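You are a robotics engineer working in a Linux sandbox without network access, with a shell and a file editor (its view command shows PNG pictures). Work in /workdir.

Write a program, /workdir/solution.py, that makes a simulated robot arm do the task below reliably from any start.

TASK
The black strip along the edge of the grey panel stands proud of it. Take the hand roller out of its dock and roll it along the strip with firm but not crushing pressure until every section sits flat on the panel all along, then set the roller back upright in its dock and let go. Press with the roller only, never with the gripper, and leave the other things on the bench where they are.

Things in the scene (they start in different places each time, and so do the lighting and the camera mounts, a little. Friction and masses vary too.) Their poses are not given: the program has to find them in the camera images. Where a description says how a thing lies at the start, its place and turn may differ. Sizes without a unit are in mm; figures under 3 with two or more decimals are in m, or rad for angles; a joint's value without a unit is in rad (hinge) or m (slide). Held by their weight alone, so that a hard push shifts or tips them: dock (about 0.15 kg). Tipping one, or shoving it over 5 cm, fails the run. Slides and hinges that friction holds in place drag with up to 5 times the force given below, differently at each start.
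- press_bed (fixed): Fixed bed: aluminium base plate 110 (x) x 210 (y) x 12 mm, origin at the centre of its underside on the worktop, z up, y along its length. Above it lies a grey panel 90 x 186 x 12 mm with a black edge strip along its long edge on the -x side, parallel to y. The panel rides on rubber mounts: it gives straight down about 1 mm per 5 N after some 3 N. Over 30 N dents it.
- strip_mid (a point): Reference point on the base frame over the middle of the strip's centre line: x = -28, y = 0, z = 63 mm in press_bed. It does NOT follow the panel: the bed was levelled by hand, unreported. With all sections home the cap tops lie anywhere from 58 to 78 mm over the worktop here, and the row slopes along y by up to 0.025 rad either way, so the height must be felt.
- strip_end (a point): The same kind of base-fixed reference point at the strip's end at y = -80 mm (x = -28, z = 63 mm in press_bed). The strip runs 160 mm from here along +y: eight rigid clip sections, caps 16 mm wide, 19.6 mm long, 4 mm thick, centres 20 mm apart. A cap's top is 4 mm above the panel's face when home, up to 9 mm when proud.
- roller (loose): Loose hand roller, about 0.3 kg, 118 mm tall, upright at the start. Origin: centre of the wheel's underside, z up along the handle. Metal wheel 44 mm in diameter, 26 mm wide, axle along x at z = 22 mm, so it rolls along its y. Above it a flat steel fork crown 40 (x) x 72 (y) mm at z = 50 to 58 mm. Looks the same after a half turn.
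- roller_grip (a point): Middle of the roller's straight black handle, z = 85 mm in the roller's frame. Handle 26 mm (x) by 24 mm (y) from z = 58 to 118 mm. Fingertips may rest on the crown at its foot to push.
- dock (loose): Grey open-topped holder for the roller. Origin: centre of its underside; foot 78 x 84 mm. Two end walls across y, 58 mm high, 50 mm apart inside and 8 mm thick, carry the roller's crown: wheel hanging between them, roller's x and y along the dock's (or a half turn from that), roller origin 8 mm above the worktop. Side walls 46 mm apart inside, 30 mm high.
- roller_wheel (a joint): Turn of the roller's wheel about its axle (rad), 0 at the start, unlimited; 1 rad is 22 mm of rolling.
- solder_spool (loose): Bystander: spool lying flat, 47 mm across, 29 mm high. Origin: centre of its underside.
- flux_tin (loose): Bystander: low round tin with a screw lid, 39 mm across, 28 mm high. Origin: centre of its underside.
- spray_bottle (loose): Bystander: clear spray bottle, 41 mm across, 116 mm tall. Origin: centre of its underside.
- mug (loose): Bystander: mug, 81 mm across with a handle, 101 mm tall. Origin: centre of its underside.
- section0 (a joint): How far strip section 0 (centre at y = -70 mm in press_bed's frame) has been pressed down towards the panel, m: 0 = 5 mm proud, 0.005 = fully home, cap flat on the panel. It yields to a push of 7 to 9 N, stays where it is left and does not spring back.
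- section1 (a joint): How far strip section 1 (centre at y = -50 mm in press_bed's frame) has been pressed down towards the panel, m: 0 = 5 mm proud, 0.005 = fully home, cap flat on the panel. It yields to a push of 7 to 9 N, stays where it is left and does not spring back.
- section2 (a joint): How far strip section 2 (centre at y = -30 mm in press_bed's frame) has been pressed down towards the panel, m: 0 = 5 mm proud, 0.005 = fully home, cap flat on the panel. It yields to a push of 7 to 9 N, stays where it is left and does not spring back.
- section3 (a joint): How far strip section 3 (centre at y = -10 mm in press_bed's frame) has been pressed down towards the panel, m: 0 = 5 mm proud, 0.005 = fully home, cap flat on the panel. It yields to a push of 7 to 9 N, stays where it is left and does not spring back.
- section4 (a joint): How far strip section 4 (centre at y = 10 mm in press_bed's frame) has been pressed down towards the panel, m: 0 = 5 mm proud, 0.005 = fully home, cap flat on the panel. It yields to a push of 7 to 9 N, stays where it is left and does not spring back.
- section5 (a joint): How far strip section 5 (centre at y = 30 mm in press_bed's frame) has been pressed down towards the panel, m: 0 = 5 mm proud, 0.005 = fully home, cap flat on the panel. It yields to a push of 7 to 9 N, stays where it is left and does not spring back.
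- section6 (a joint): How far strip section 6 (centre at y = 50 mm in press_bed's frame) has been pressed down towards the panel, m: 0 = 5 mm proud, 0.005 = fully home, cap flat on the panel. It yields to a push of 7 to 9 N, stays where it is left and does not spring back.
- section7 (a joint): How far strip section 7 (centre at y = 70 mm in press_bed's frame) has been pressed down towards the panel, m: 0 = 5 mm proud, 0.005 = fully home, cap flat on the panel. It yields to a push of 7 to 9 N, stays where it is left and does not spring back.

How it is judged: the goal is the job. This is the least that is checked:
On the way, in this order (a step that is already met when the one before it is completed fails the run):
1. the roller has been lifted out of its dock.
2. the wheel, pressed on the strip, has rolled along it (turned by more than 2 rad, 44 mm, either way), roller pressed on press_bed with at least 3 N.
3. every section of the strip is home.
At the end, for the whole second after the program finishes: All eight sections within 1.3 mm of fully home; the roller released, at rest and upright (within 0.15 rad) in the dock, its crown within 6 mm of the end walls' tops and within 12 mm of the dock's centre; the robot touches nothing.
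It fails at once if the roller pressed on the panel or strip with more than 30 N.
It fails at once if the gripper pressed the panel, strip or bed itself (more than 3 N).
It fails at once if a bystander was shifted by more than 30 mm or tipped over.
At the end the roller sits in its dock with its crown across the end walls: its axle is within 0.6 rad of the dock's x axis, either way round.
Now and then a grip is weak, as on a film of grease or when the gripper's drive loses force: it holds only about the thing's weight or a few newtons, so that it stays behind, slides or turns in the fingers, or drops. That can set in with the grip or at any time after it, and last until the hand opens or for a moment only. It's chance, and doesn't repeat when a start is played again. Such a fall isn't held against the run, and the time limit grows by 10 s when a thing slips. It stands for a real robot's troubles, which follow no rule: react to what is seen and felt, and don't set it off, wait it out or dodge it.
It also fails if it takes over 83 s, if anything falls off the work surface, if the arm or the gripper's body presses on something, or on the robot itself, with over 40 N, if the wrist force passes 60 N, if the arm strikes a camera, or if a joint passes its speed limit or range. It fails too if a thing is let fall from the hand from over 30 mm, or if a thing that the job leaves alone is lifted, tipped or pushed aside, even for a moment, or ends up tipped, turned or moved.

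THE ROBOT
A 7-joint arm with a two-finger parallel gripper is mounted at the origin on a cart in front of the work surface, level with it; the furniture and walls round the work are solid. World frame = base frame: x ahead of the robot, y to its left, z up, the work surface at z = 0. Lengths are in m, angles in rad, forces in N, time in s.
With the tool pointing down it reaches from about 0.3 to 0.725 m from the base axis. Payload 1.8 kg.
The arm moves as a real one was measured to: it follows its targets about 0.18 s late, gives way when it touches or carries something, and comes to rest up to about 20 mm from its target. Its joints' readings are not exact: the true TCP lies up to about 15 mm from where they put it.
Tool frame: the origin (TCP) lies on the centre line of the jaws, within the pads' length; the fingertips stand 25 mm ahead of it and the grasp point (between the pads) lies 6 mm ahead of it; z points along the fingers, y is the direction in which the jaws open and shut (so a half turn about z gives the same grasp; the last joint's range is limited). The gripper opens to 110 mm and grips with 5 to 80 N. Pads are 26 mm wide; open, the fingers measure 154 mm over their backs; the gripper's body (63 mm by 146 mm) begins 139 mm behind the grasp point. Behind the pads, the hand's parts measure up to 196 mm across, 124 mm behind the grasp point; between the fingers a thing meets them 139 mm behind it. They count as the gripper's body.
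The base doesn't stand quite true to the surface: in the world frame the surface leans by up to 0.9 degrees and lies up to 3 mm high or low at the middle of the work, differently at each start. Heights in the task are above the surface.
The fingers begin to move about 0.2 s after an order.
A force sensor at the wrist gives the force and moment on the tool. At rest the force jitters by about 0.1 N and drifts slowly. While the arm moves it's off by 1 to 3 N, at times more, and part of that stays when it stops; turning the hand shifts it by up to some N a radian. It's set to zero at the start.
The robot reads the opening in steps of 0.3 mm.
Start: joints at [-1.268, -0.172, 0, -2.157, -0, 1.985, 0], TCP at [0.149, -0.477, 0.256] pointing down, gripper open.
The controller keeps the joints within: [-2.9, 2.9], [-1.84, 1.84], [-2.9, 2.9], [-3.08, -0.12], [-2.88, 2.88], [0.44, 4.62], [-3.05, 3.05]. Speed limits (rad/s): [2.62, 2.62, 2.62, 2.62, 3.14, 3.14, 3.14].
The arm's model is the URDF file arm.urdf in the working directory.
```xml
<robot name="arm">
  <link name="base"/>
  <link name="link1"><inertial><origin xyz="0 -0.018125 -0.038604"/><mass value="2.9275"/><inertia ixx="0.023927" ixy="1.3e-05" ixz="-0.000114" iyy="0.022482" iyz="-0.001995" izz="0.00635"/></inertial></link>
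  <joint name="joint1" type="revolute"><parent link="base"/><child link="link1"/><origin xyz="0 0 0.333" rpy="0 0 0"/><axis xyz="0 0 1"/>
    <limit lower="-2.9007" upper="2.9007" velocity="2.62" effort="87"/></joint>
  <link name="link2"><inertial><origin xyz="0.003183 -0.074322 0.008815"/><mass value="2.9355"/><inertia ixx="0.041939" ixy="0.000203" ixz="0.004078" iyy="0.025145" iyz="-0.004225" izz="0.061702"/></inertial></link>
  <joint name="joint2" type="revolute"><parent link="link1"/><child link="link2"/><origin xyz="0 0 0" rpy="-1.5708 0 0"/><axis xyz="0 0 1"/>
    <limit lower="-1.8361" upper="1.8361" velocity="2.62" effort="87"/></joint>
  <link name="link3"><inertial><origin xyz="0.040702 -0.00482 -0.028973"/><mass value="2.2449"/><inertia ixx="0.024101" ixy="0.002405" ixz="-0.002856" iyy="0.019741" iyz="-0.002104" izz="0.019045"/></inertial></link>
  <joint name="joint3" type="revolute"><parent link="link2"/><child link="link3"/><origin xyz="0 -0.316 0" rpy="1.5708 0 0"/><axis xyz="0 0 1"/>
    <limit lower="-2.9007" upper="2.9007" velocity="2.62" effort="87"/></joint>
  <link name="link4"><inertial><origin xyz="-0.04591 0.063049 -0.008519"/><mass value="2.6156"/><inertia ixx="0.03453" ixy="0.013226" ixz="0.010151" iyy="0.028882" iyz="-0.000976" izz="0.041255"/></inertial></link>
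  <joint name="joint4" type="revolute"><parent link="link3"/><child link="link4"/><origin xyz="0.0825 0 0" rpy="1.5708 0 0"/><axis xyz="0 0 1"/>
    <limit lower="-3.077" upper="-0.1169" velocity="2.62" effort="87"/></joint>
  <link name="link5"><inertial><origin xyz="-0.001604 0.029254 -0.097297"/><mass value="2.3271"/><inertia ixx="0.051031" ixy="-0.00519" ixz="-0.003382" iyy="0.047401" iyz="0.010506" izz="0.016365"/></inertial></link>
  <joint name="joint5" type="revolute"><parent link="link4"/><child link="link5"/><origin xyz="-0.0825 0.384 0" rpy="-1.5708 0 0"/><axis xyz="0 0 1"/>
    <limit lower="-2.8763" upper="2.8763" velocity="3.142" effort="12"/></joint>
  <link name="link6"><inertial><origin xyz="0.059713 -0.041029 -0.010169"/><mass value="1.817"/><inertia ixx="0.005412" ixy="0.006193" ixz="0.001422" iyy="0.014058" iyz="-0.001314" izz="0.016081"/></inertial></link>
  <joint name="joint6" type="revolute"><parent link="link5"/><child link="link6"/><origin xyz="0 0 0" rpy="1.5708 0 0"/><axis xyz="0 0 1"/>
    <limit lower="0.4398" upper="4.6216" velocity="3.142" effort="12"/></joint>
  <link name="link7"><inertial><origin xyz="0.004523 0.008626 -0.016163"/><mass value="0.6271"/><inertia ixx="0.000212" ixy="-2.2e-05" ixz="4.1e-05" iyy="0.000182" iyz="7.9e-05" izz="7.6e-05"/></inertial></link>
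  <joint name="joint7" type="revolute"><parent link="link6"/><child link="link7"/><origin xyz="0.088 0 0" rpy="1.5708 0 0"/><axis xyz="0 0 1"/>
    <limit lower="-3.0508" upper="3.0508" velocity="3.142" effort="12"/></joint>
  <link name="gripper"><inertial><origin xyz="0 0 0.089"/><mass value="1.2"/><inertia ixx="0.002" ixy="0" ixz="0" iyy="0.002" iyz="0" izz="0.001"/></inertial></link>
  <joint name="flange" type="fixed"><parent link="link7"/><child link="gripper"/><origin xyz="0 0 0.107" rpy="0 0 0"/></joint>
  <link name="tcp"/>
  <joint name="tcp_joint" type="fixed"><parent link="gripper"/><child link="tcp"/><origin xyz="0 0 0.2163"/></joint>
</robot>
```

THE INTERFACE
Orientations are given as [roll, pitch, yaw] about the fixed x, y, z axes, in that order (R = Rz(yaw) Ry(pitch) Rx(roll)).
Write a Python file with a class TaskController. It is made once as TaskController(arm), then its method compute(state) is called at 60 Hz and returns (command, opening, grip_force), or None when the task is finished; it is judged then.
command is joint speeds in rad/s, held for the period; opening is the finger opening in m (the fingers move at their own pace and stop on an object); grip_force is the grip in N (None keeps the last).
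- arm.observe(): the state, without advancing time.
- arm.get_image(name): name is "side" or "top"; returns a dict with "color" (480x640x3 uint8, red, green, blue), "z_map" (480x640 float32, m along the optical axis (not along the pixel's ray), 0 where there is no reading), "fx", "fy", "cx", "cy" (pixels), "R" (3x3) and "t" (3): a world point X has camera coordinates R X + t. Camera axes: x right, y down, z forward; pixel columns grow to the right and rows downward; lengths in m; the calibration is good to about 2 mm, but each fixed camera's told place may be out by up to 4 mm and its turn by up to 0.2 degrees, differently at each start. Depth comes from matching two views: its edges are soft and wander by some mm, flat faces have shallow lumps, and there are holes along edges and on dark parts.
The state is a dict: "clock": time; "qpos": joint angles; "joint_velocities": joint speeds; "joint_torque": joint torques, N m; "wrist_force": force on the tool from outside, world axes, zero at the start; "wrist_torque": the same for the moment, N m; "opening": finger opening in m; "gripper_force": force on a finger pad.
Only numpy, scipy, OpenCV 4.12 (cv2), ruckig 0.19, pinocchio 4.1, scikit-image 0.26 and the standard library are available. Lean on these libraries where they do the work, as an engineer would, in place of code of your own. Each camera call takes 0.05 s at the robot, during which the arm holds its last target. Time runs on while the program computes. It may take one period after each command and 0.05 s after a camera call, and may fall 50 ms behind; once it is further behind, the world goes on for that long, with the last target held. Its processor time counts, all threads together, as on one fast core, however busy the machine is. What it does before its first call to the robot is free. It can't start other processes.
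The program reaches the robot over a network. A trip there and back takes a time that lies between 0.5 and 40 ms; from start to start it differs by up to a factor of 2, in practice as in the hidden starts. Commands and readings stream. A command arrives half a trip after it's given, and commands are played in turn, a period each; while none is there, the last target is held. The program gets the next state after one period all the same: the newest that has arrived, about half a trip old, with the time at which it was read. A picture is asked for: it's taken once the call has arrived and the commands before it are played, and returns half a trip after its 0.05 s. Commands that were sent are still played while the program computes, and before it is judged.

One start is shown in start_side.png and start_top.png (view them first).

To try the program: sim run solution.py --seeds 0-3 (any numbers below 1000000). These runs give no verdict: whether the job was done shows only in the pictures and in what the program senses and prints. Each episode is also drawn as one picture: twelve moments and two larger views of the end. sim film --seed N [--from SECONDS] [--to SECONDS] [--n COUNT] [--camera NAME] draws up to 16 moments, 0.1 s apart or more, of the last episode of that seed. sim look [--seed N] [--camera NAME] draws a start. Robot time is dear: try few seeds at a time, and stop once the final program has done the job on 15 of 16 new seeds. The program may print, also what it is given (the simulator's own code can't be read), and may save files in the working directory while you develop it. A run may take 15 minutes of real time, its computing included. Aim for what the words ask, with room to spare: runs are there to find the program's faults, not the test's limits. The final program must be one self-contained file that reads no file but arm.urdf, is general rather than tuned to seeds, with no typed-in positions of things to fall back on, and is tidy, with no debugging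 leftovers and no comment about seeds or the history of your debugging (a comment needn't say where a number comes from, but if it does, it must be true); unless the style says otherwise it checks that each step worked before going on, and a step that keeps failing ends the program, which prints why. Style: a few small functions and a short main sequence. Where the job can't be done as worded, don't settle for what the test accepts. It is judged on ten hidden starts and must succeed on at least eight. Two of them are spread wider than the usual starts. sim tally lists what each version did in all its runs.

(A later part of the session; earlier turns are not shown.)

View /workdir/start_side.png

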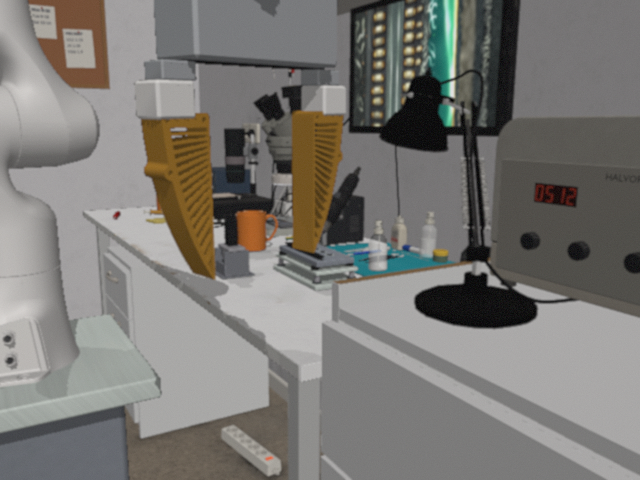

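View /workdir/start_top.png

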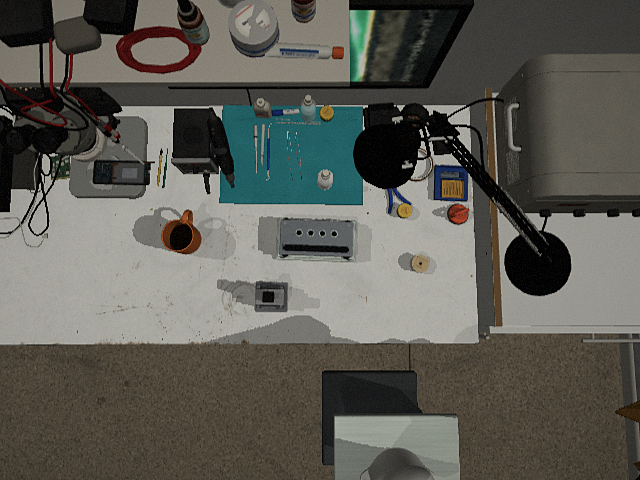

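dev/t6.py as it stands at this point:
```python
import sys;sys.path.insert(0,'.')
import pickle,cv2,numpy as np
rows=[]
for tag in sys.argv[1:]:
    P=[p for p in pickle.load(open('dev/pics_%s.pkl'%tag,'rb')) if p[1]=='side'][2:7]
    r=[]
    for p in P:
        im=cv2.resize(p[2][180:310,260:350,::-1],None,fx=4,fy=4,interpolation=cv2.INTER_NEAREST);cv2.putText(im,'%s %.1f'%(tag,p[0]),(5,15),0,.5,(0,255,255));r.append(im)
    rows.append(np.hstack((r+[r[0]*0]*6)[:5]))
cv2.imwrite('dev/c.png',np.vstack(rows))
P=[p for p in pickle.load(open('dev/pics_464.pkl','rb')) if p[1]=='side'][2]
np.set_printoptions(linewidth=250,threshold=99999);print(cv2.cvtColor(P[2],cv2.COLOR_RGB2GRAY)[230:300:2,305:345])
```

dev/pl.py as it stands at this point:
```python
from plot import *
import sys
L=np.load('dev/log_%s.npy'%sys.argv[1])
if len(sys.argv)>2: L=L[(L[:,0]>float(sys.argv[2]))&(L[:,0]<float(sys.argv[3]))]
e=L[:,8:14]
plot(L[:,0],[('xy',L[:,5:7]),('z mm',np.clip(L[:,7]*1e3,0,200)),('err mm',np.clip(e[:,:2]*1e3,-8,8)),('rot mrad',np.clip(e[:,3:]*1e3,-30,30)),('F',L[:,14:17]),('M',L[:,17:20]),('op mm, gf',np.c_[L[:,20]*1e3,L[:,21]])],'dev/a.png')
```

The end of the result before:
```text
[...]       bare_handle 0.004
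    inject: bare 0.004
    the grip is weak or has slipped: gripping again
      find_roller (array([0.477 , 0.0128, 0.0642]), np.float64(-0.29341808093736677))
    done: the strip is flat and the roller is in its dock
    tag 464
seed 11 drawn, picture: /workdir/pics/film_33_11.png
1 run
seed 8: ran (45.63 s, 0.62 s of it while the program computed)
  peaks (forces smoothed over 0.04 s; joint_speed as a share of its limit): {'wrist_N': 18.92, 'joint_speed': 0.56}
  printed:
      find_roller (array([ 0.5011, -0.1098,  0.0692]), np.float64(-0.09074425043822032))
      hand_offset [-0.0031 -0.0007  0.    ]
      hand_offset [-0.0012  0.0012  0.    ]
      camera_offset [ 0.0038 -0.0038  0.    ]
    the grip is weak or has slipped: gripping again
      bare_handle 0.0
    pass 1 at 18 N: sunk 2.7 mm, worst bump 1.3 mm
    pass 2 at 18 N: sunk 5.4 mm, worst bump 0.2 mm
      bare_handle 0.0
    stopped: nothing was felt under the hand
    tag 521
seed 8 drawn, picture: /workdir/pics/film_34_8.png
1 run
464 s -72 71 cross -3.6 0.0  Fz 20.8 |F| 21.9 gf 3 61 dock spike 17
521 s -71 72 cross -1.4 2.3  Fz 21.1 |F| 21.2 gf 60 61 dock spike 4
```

```bash
cd /workdir; python dev/t6.py 521 464 >/dev/null; python dev/pl.py 521 30 46; sim film --seed 8 --from 35.5 --to 41 --n 12
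```

View /workdir/dev/c.png

View /workdir/dev/a.png

View /workdir/pics/film_34_8.png

```text
picture: /workdir/pics/part_1_8.png
```

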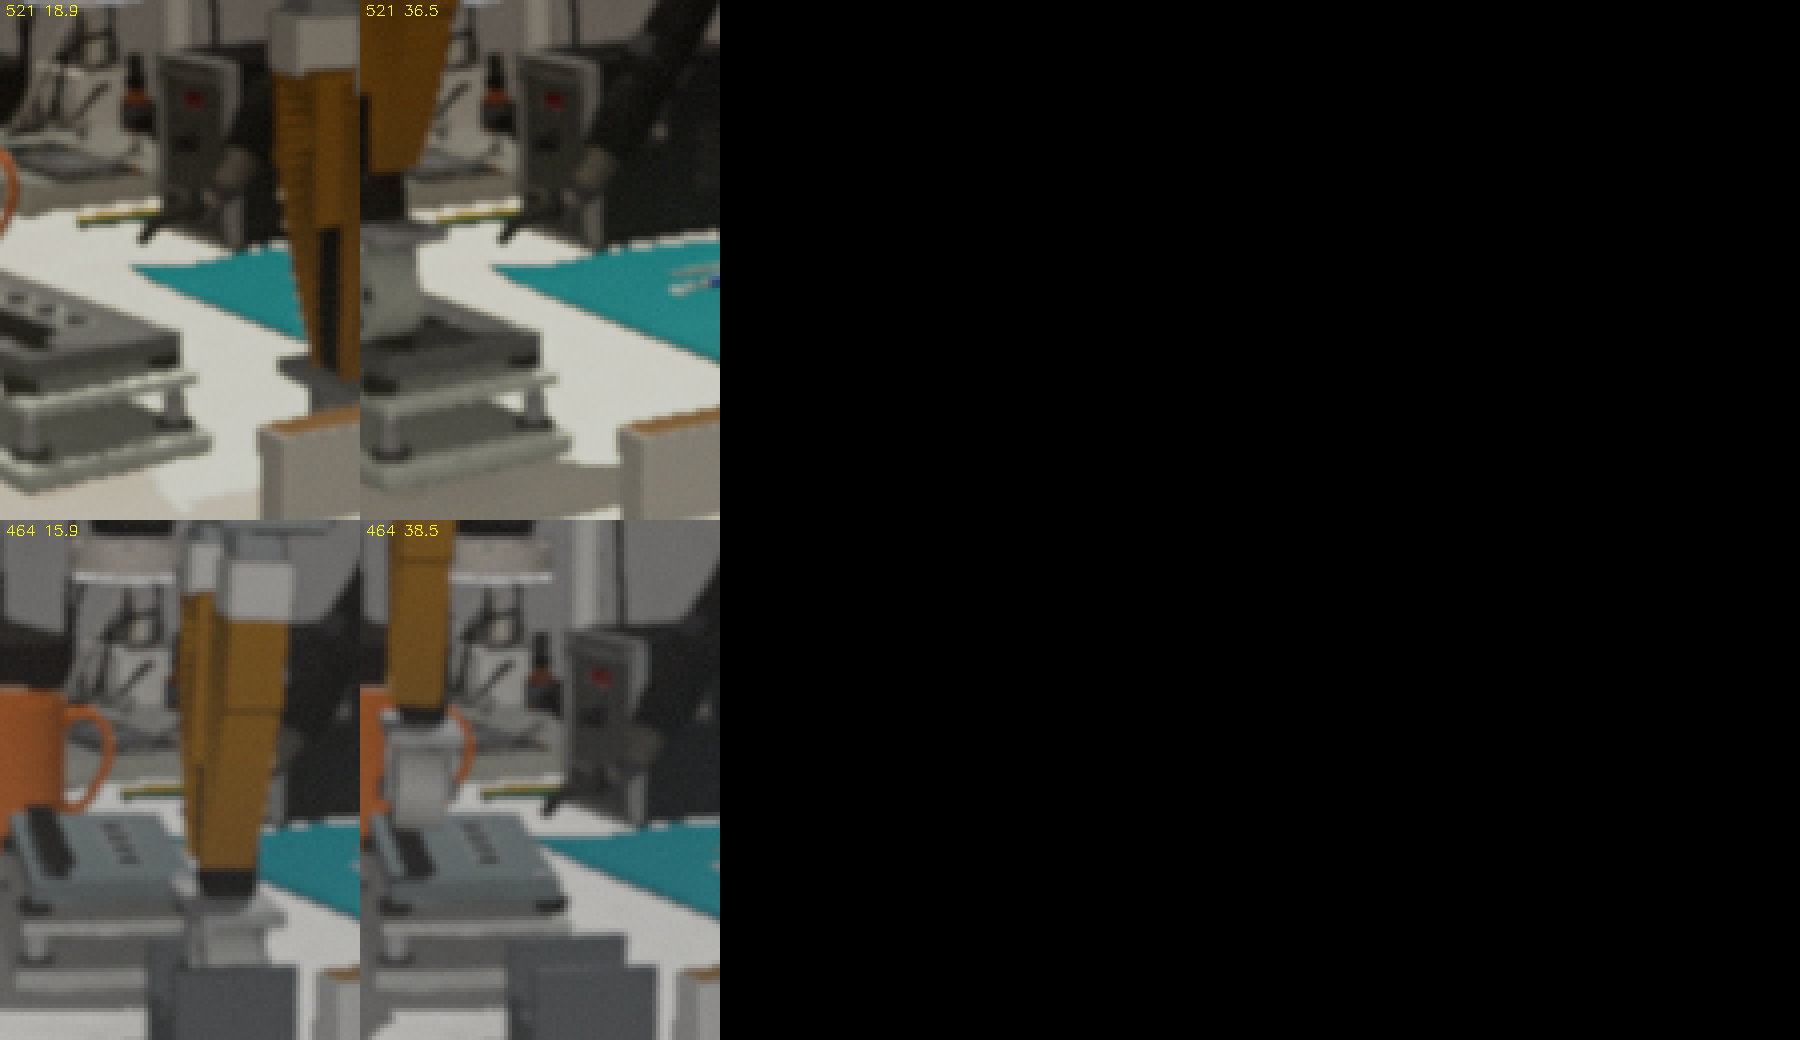

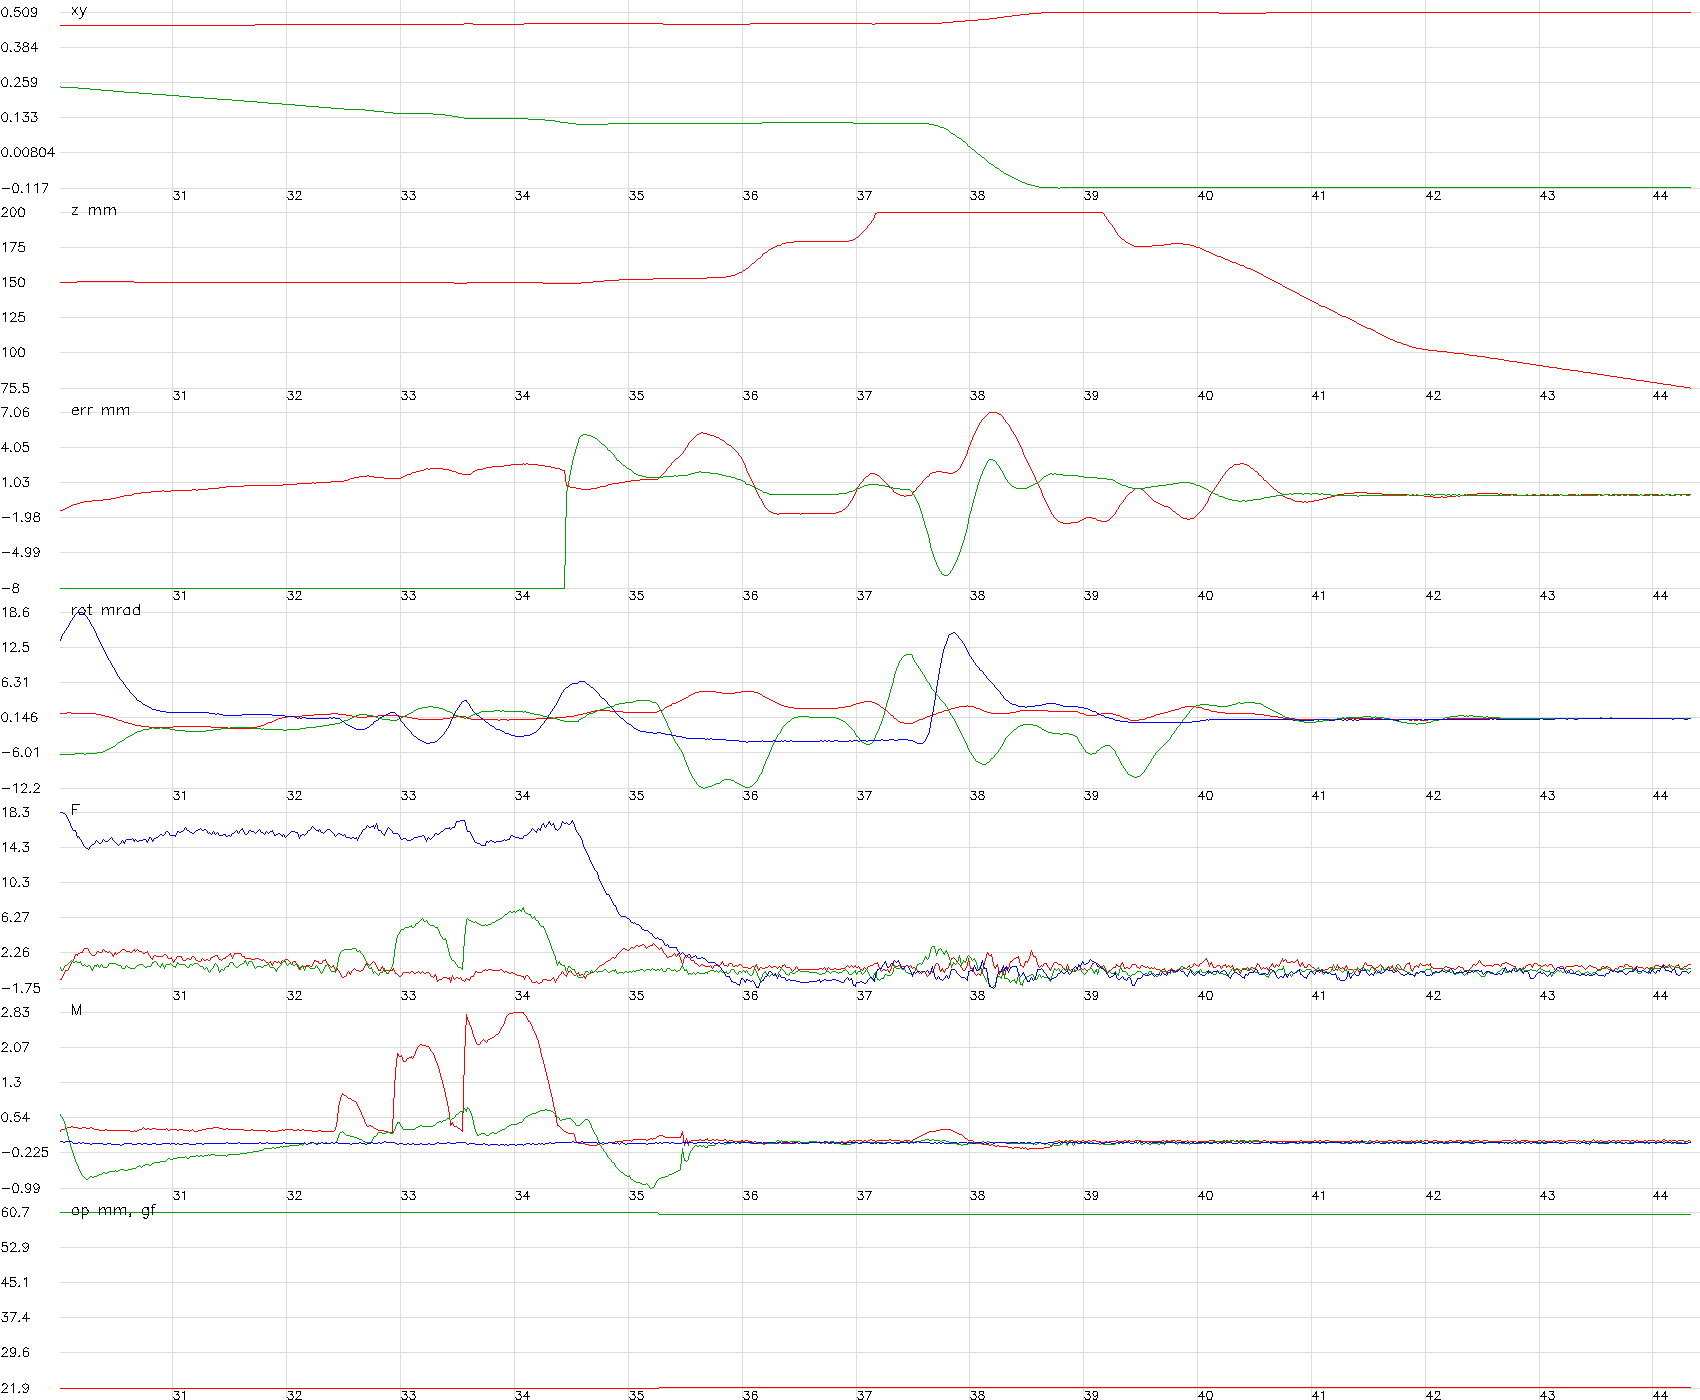

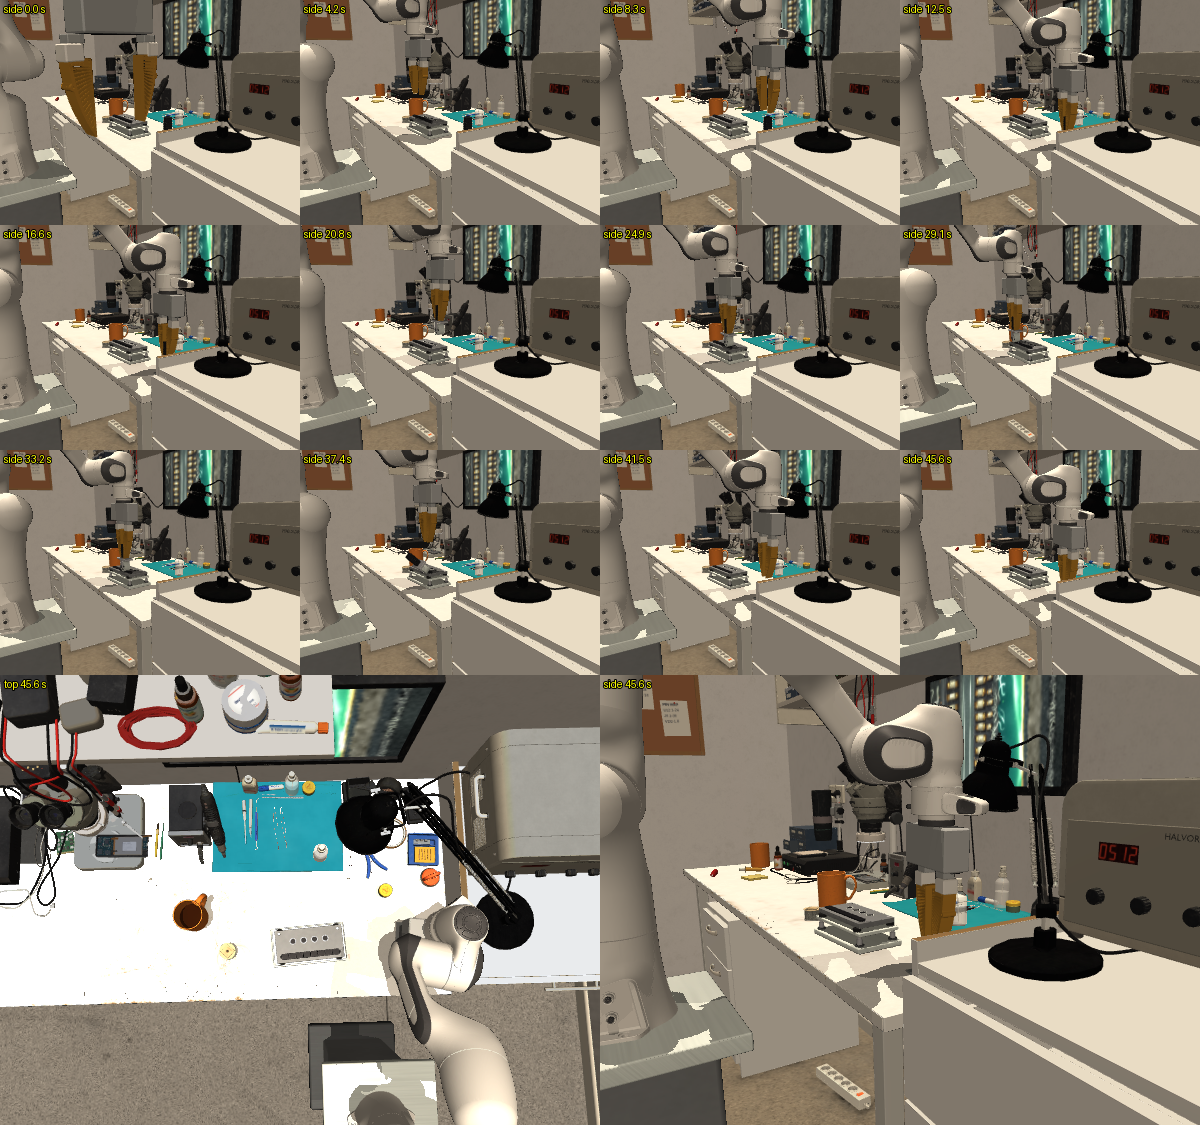

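```bash
cd /workdir; cat > dev/t7.py <<'E'
import pickle,glob,cv2,numpy as np
from scipy import ndimage
for f in sorted(glob.glob('dev/pics_*')):
    P=[p for p in pickle.load(open(f,'rb')) if p[1]=='side'][2:]
    for p in P:
        rgb=p[2].astype(np.float32);rgb=np.maximum(rgb-float(np.percentile(rgb.mean(2),1)),0)
        h,s,v=cv2.split(cv2.cvtColor(rgb,cv2.COLOR_RGB2HSV));m=(abs(h-41)<10)&(s>.5)&(v>30);m[:120]=0;m[330:]=0;m[:,400:]=0;m[:,150:]&=True;m[:,:150]=0
        m=ndimage.binary_opening(m,np.ones((3,3)));l,n=ndimage.label(ndimage.binary_closing(m,np.ones((1,9))));b=l==np.argmax(np.bincount(l.ravel())[1:])+1
        r=np.where(b.any(1))[0].max();c=int(np.where(b[r-8])[0].mean());fv=np.median(v[b&m])
        print(f[9:12],'%4.1f fv %3d'%(p[0],fv),' '.join('%3d'%(100*np.percentile(v[k,c-3:c+4],80)/fv) for k in range(r-2,r+22)))
E
python dev/t7.py
```

```text
196 14.8 fv  95  99 100  98  93  79  79  90  93  95  94  97 102 105 107 107 110  96  76  66  68  67  67  68  68
196 32.8 fv  91  98  97  93  85  84  89  89  93  96  96 100 103 106 106 109 106 106 104 106 106 108 104 104 101
196 35.5 fv  94 100 100  99  94  83  86  93 105 119 111  99 104 105 108 109 109 108 110 110 109 108 104 102  98
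217 13.5 fv  73  97  92  60  53  75  86  85  75  80  83  86  88  80  71  77  88 101 102  93  76  68  71  68  71
217 18.7 fv  72  97  98  95  90  86  96 109 122 131 115 105 108 109 112 112 109 106  91  76  72  73  70  70  72
217 36.9 fv  77  98  93  74  39  15  20  18  19  18  18  14  18  36  61  76  88 101 107 100  95 100 102 107 109
217 42.4 fv  76 101 100  97  86  79  89 102 104 101  95  97 106 107 111 112 115 114 115 115 114 114 114 111 110
217 45.8 fv  72  97  98  93  87  91 101 104 103  99 102 105 109 110 112 112 112 111 110 108 108 105 105 115 163
351 14.0 fv  72 102 103 102  95  94  96  97 102 108 111 117 121 123 126 127 124 114  96  87  89  97  97  87  84
351 32.4 fv  76 100  99  90  76  77  90  98 107 114 111 111 114 118 120 123 124 127 128 128 127 126 123 122 119
351 35.3 fv  71 101 101  98  95  91  94  99  92  98 105 116 122 123 126 126 125 123 121 120 123 123 123 123 123
464 15.9 fv 101 101  98  87  60  38  34  33  35  36  39  55  69  73  77  88 104 110 109 105 104 107 111 115 117
464 38.5 fv 103  96  89  71  45  33  33  46  62  80 101 111 111 102  93  97 104 110 114 116 120 121 124 125 126
521 18.9 fv  78 102 102  96  85  80  80  86 100 123 147 156 158 162 165 165 162 158 160 159 159 159 158 160 159
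521 36.5 fv  77  98  83  54  47  47  44  40  37  38  37  35  36  40  47  67  83 103 116 126 121 112 108 111 118
575 13.5 fv  69 100 100 100 108 125 146 144 123 130 167 190 198 194 185 174 166 158 137 101  70  62  63  62  65
575 31.5 fv  69  95  94  96 104 125 143 138 116 108 143 179 194 196 189 180 168 159 150 144 135 132 128 131 125
575 34.7 fv  70  98  99 107 122 138 132 124 156 200 202 195 190 185 179 176 169 165 156 159 161 159 152 157 159
580 14.3 fv 108  97  95  88  75  81 102 101  95  87  93 101 107 111 114 120 121 111  88  74  70  70  70  70  70
580 32.3 fv  96  97  96  95  89  80  90  94 100 108 112 105 105 109 112 113 115 116 117 113 108 108 108 110 113
580 35.4 fv 109  96  94  88  82  97 106 108 111 106  98 100 106 110 114 118 120 122 122 120 118 114 111 106 102
629 13.2 fv  87  98  99  99  96  97 107 112 116 122 120 120 120 122 124 126 127 117  89  73  70  71  69  71  71
629 31.1 fv  86 100 100 100  97  97 103 104 105 110 115 120 122 122 122 123 124 124 123 123 124 122 123 124 122
629 34.2 fv  87  98  98  97  99 106 117 139 160 158 131 119 118 122 124 127 132 135 134 129 130 122 120 118 118
636 14.3 fv  78 100 101  98  97 123 155 158 132 130 112 103 108 110 112 113 117 121 123 114  91  75  80  81  78
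636 32.5 fv  78 100  98  97  96 125 157 157 127 107 101 101 105 109 111 111 113 115 115 119 118 113 115 113 122
636 36.0 fv  78  98  99  97 102 123 145 131 107 100 100 104 106 111 111 112 115 119 113 108 111 113 125 127 123
646 14.0 fv  74  97  97 100 106 110 110 116 116 105  97 102 119 145 154 150 148 145 141 137 137 134 133 127 117
646 37.0 fv  74  98  97  99 103 110 118 122 109  98 101 123 143 154 155 150 144 140 137 135 135 133 130 125 121
646 39.8 fv  75  97  98 101 106 109 112 115 116 103  96 101 123 144 157 156 152 147 143 139 135 134 134 131 129
721 19.2 fv  77 101 100  96  90  88  89  93  96  97 101 102 102 104 105 106 107 107 107 110 109 109 109 108 108
721 42.5 fv  77 101 100  98  94  89  89  93  94  96  98 101 103 106 107 107 108 108 108 107 107 106 104 106 106
770 13.9 fv  72  98  96  97 106 115 116 112 108 103 112 129 137 142 141 141 136 133 129 125 127 123 119 108  98
770 31.6 fv  68 100  96  95  99 110 116 113 112 119 132 141 144 139 139 140 134 136 133 133 132 125 113 104 110
770 34.6 fv  69 102  98  97 100 109 117 118 112 106 105 118 137 147 147 145 144 141 138 138 134 131 131 133 127
843 15.7 fv  86 100 100  97  94  91  97 100 102 105 112 122 126 126 127 127 128 128 127 130 130 130 128 128 128
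843 39.0 fv  86 100 101 100  96  92  98 102 102 104 114 122 125 128 129 129 130 130 129 128 128 128 128 126 126
946 14.1 fv  81  97  97  98 101 104 104 107 110 114 110 106 108 120 134 138 135 135 133 133 130 130 126 119 111
946 31.9 fv  78  98  97  98 100 106 115 116 110 107 119 125 135 144 145 139 134 131 128 125 123 118 118 115 113
946 35.2 fv  80  97  98  99 102 106 108 111 113 111 108 105 108 126 138 146 143 141 135 133 130 128 128 124 122
```

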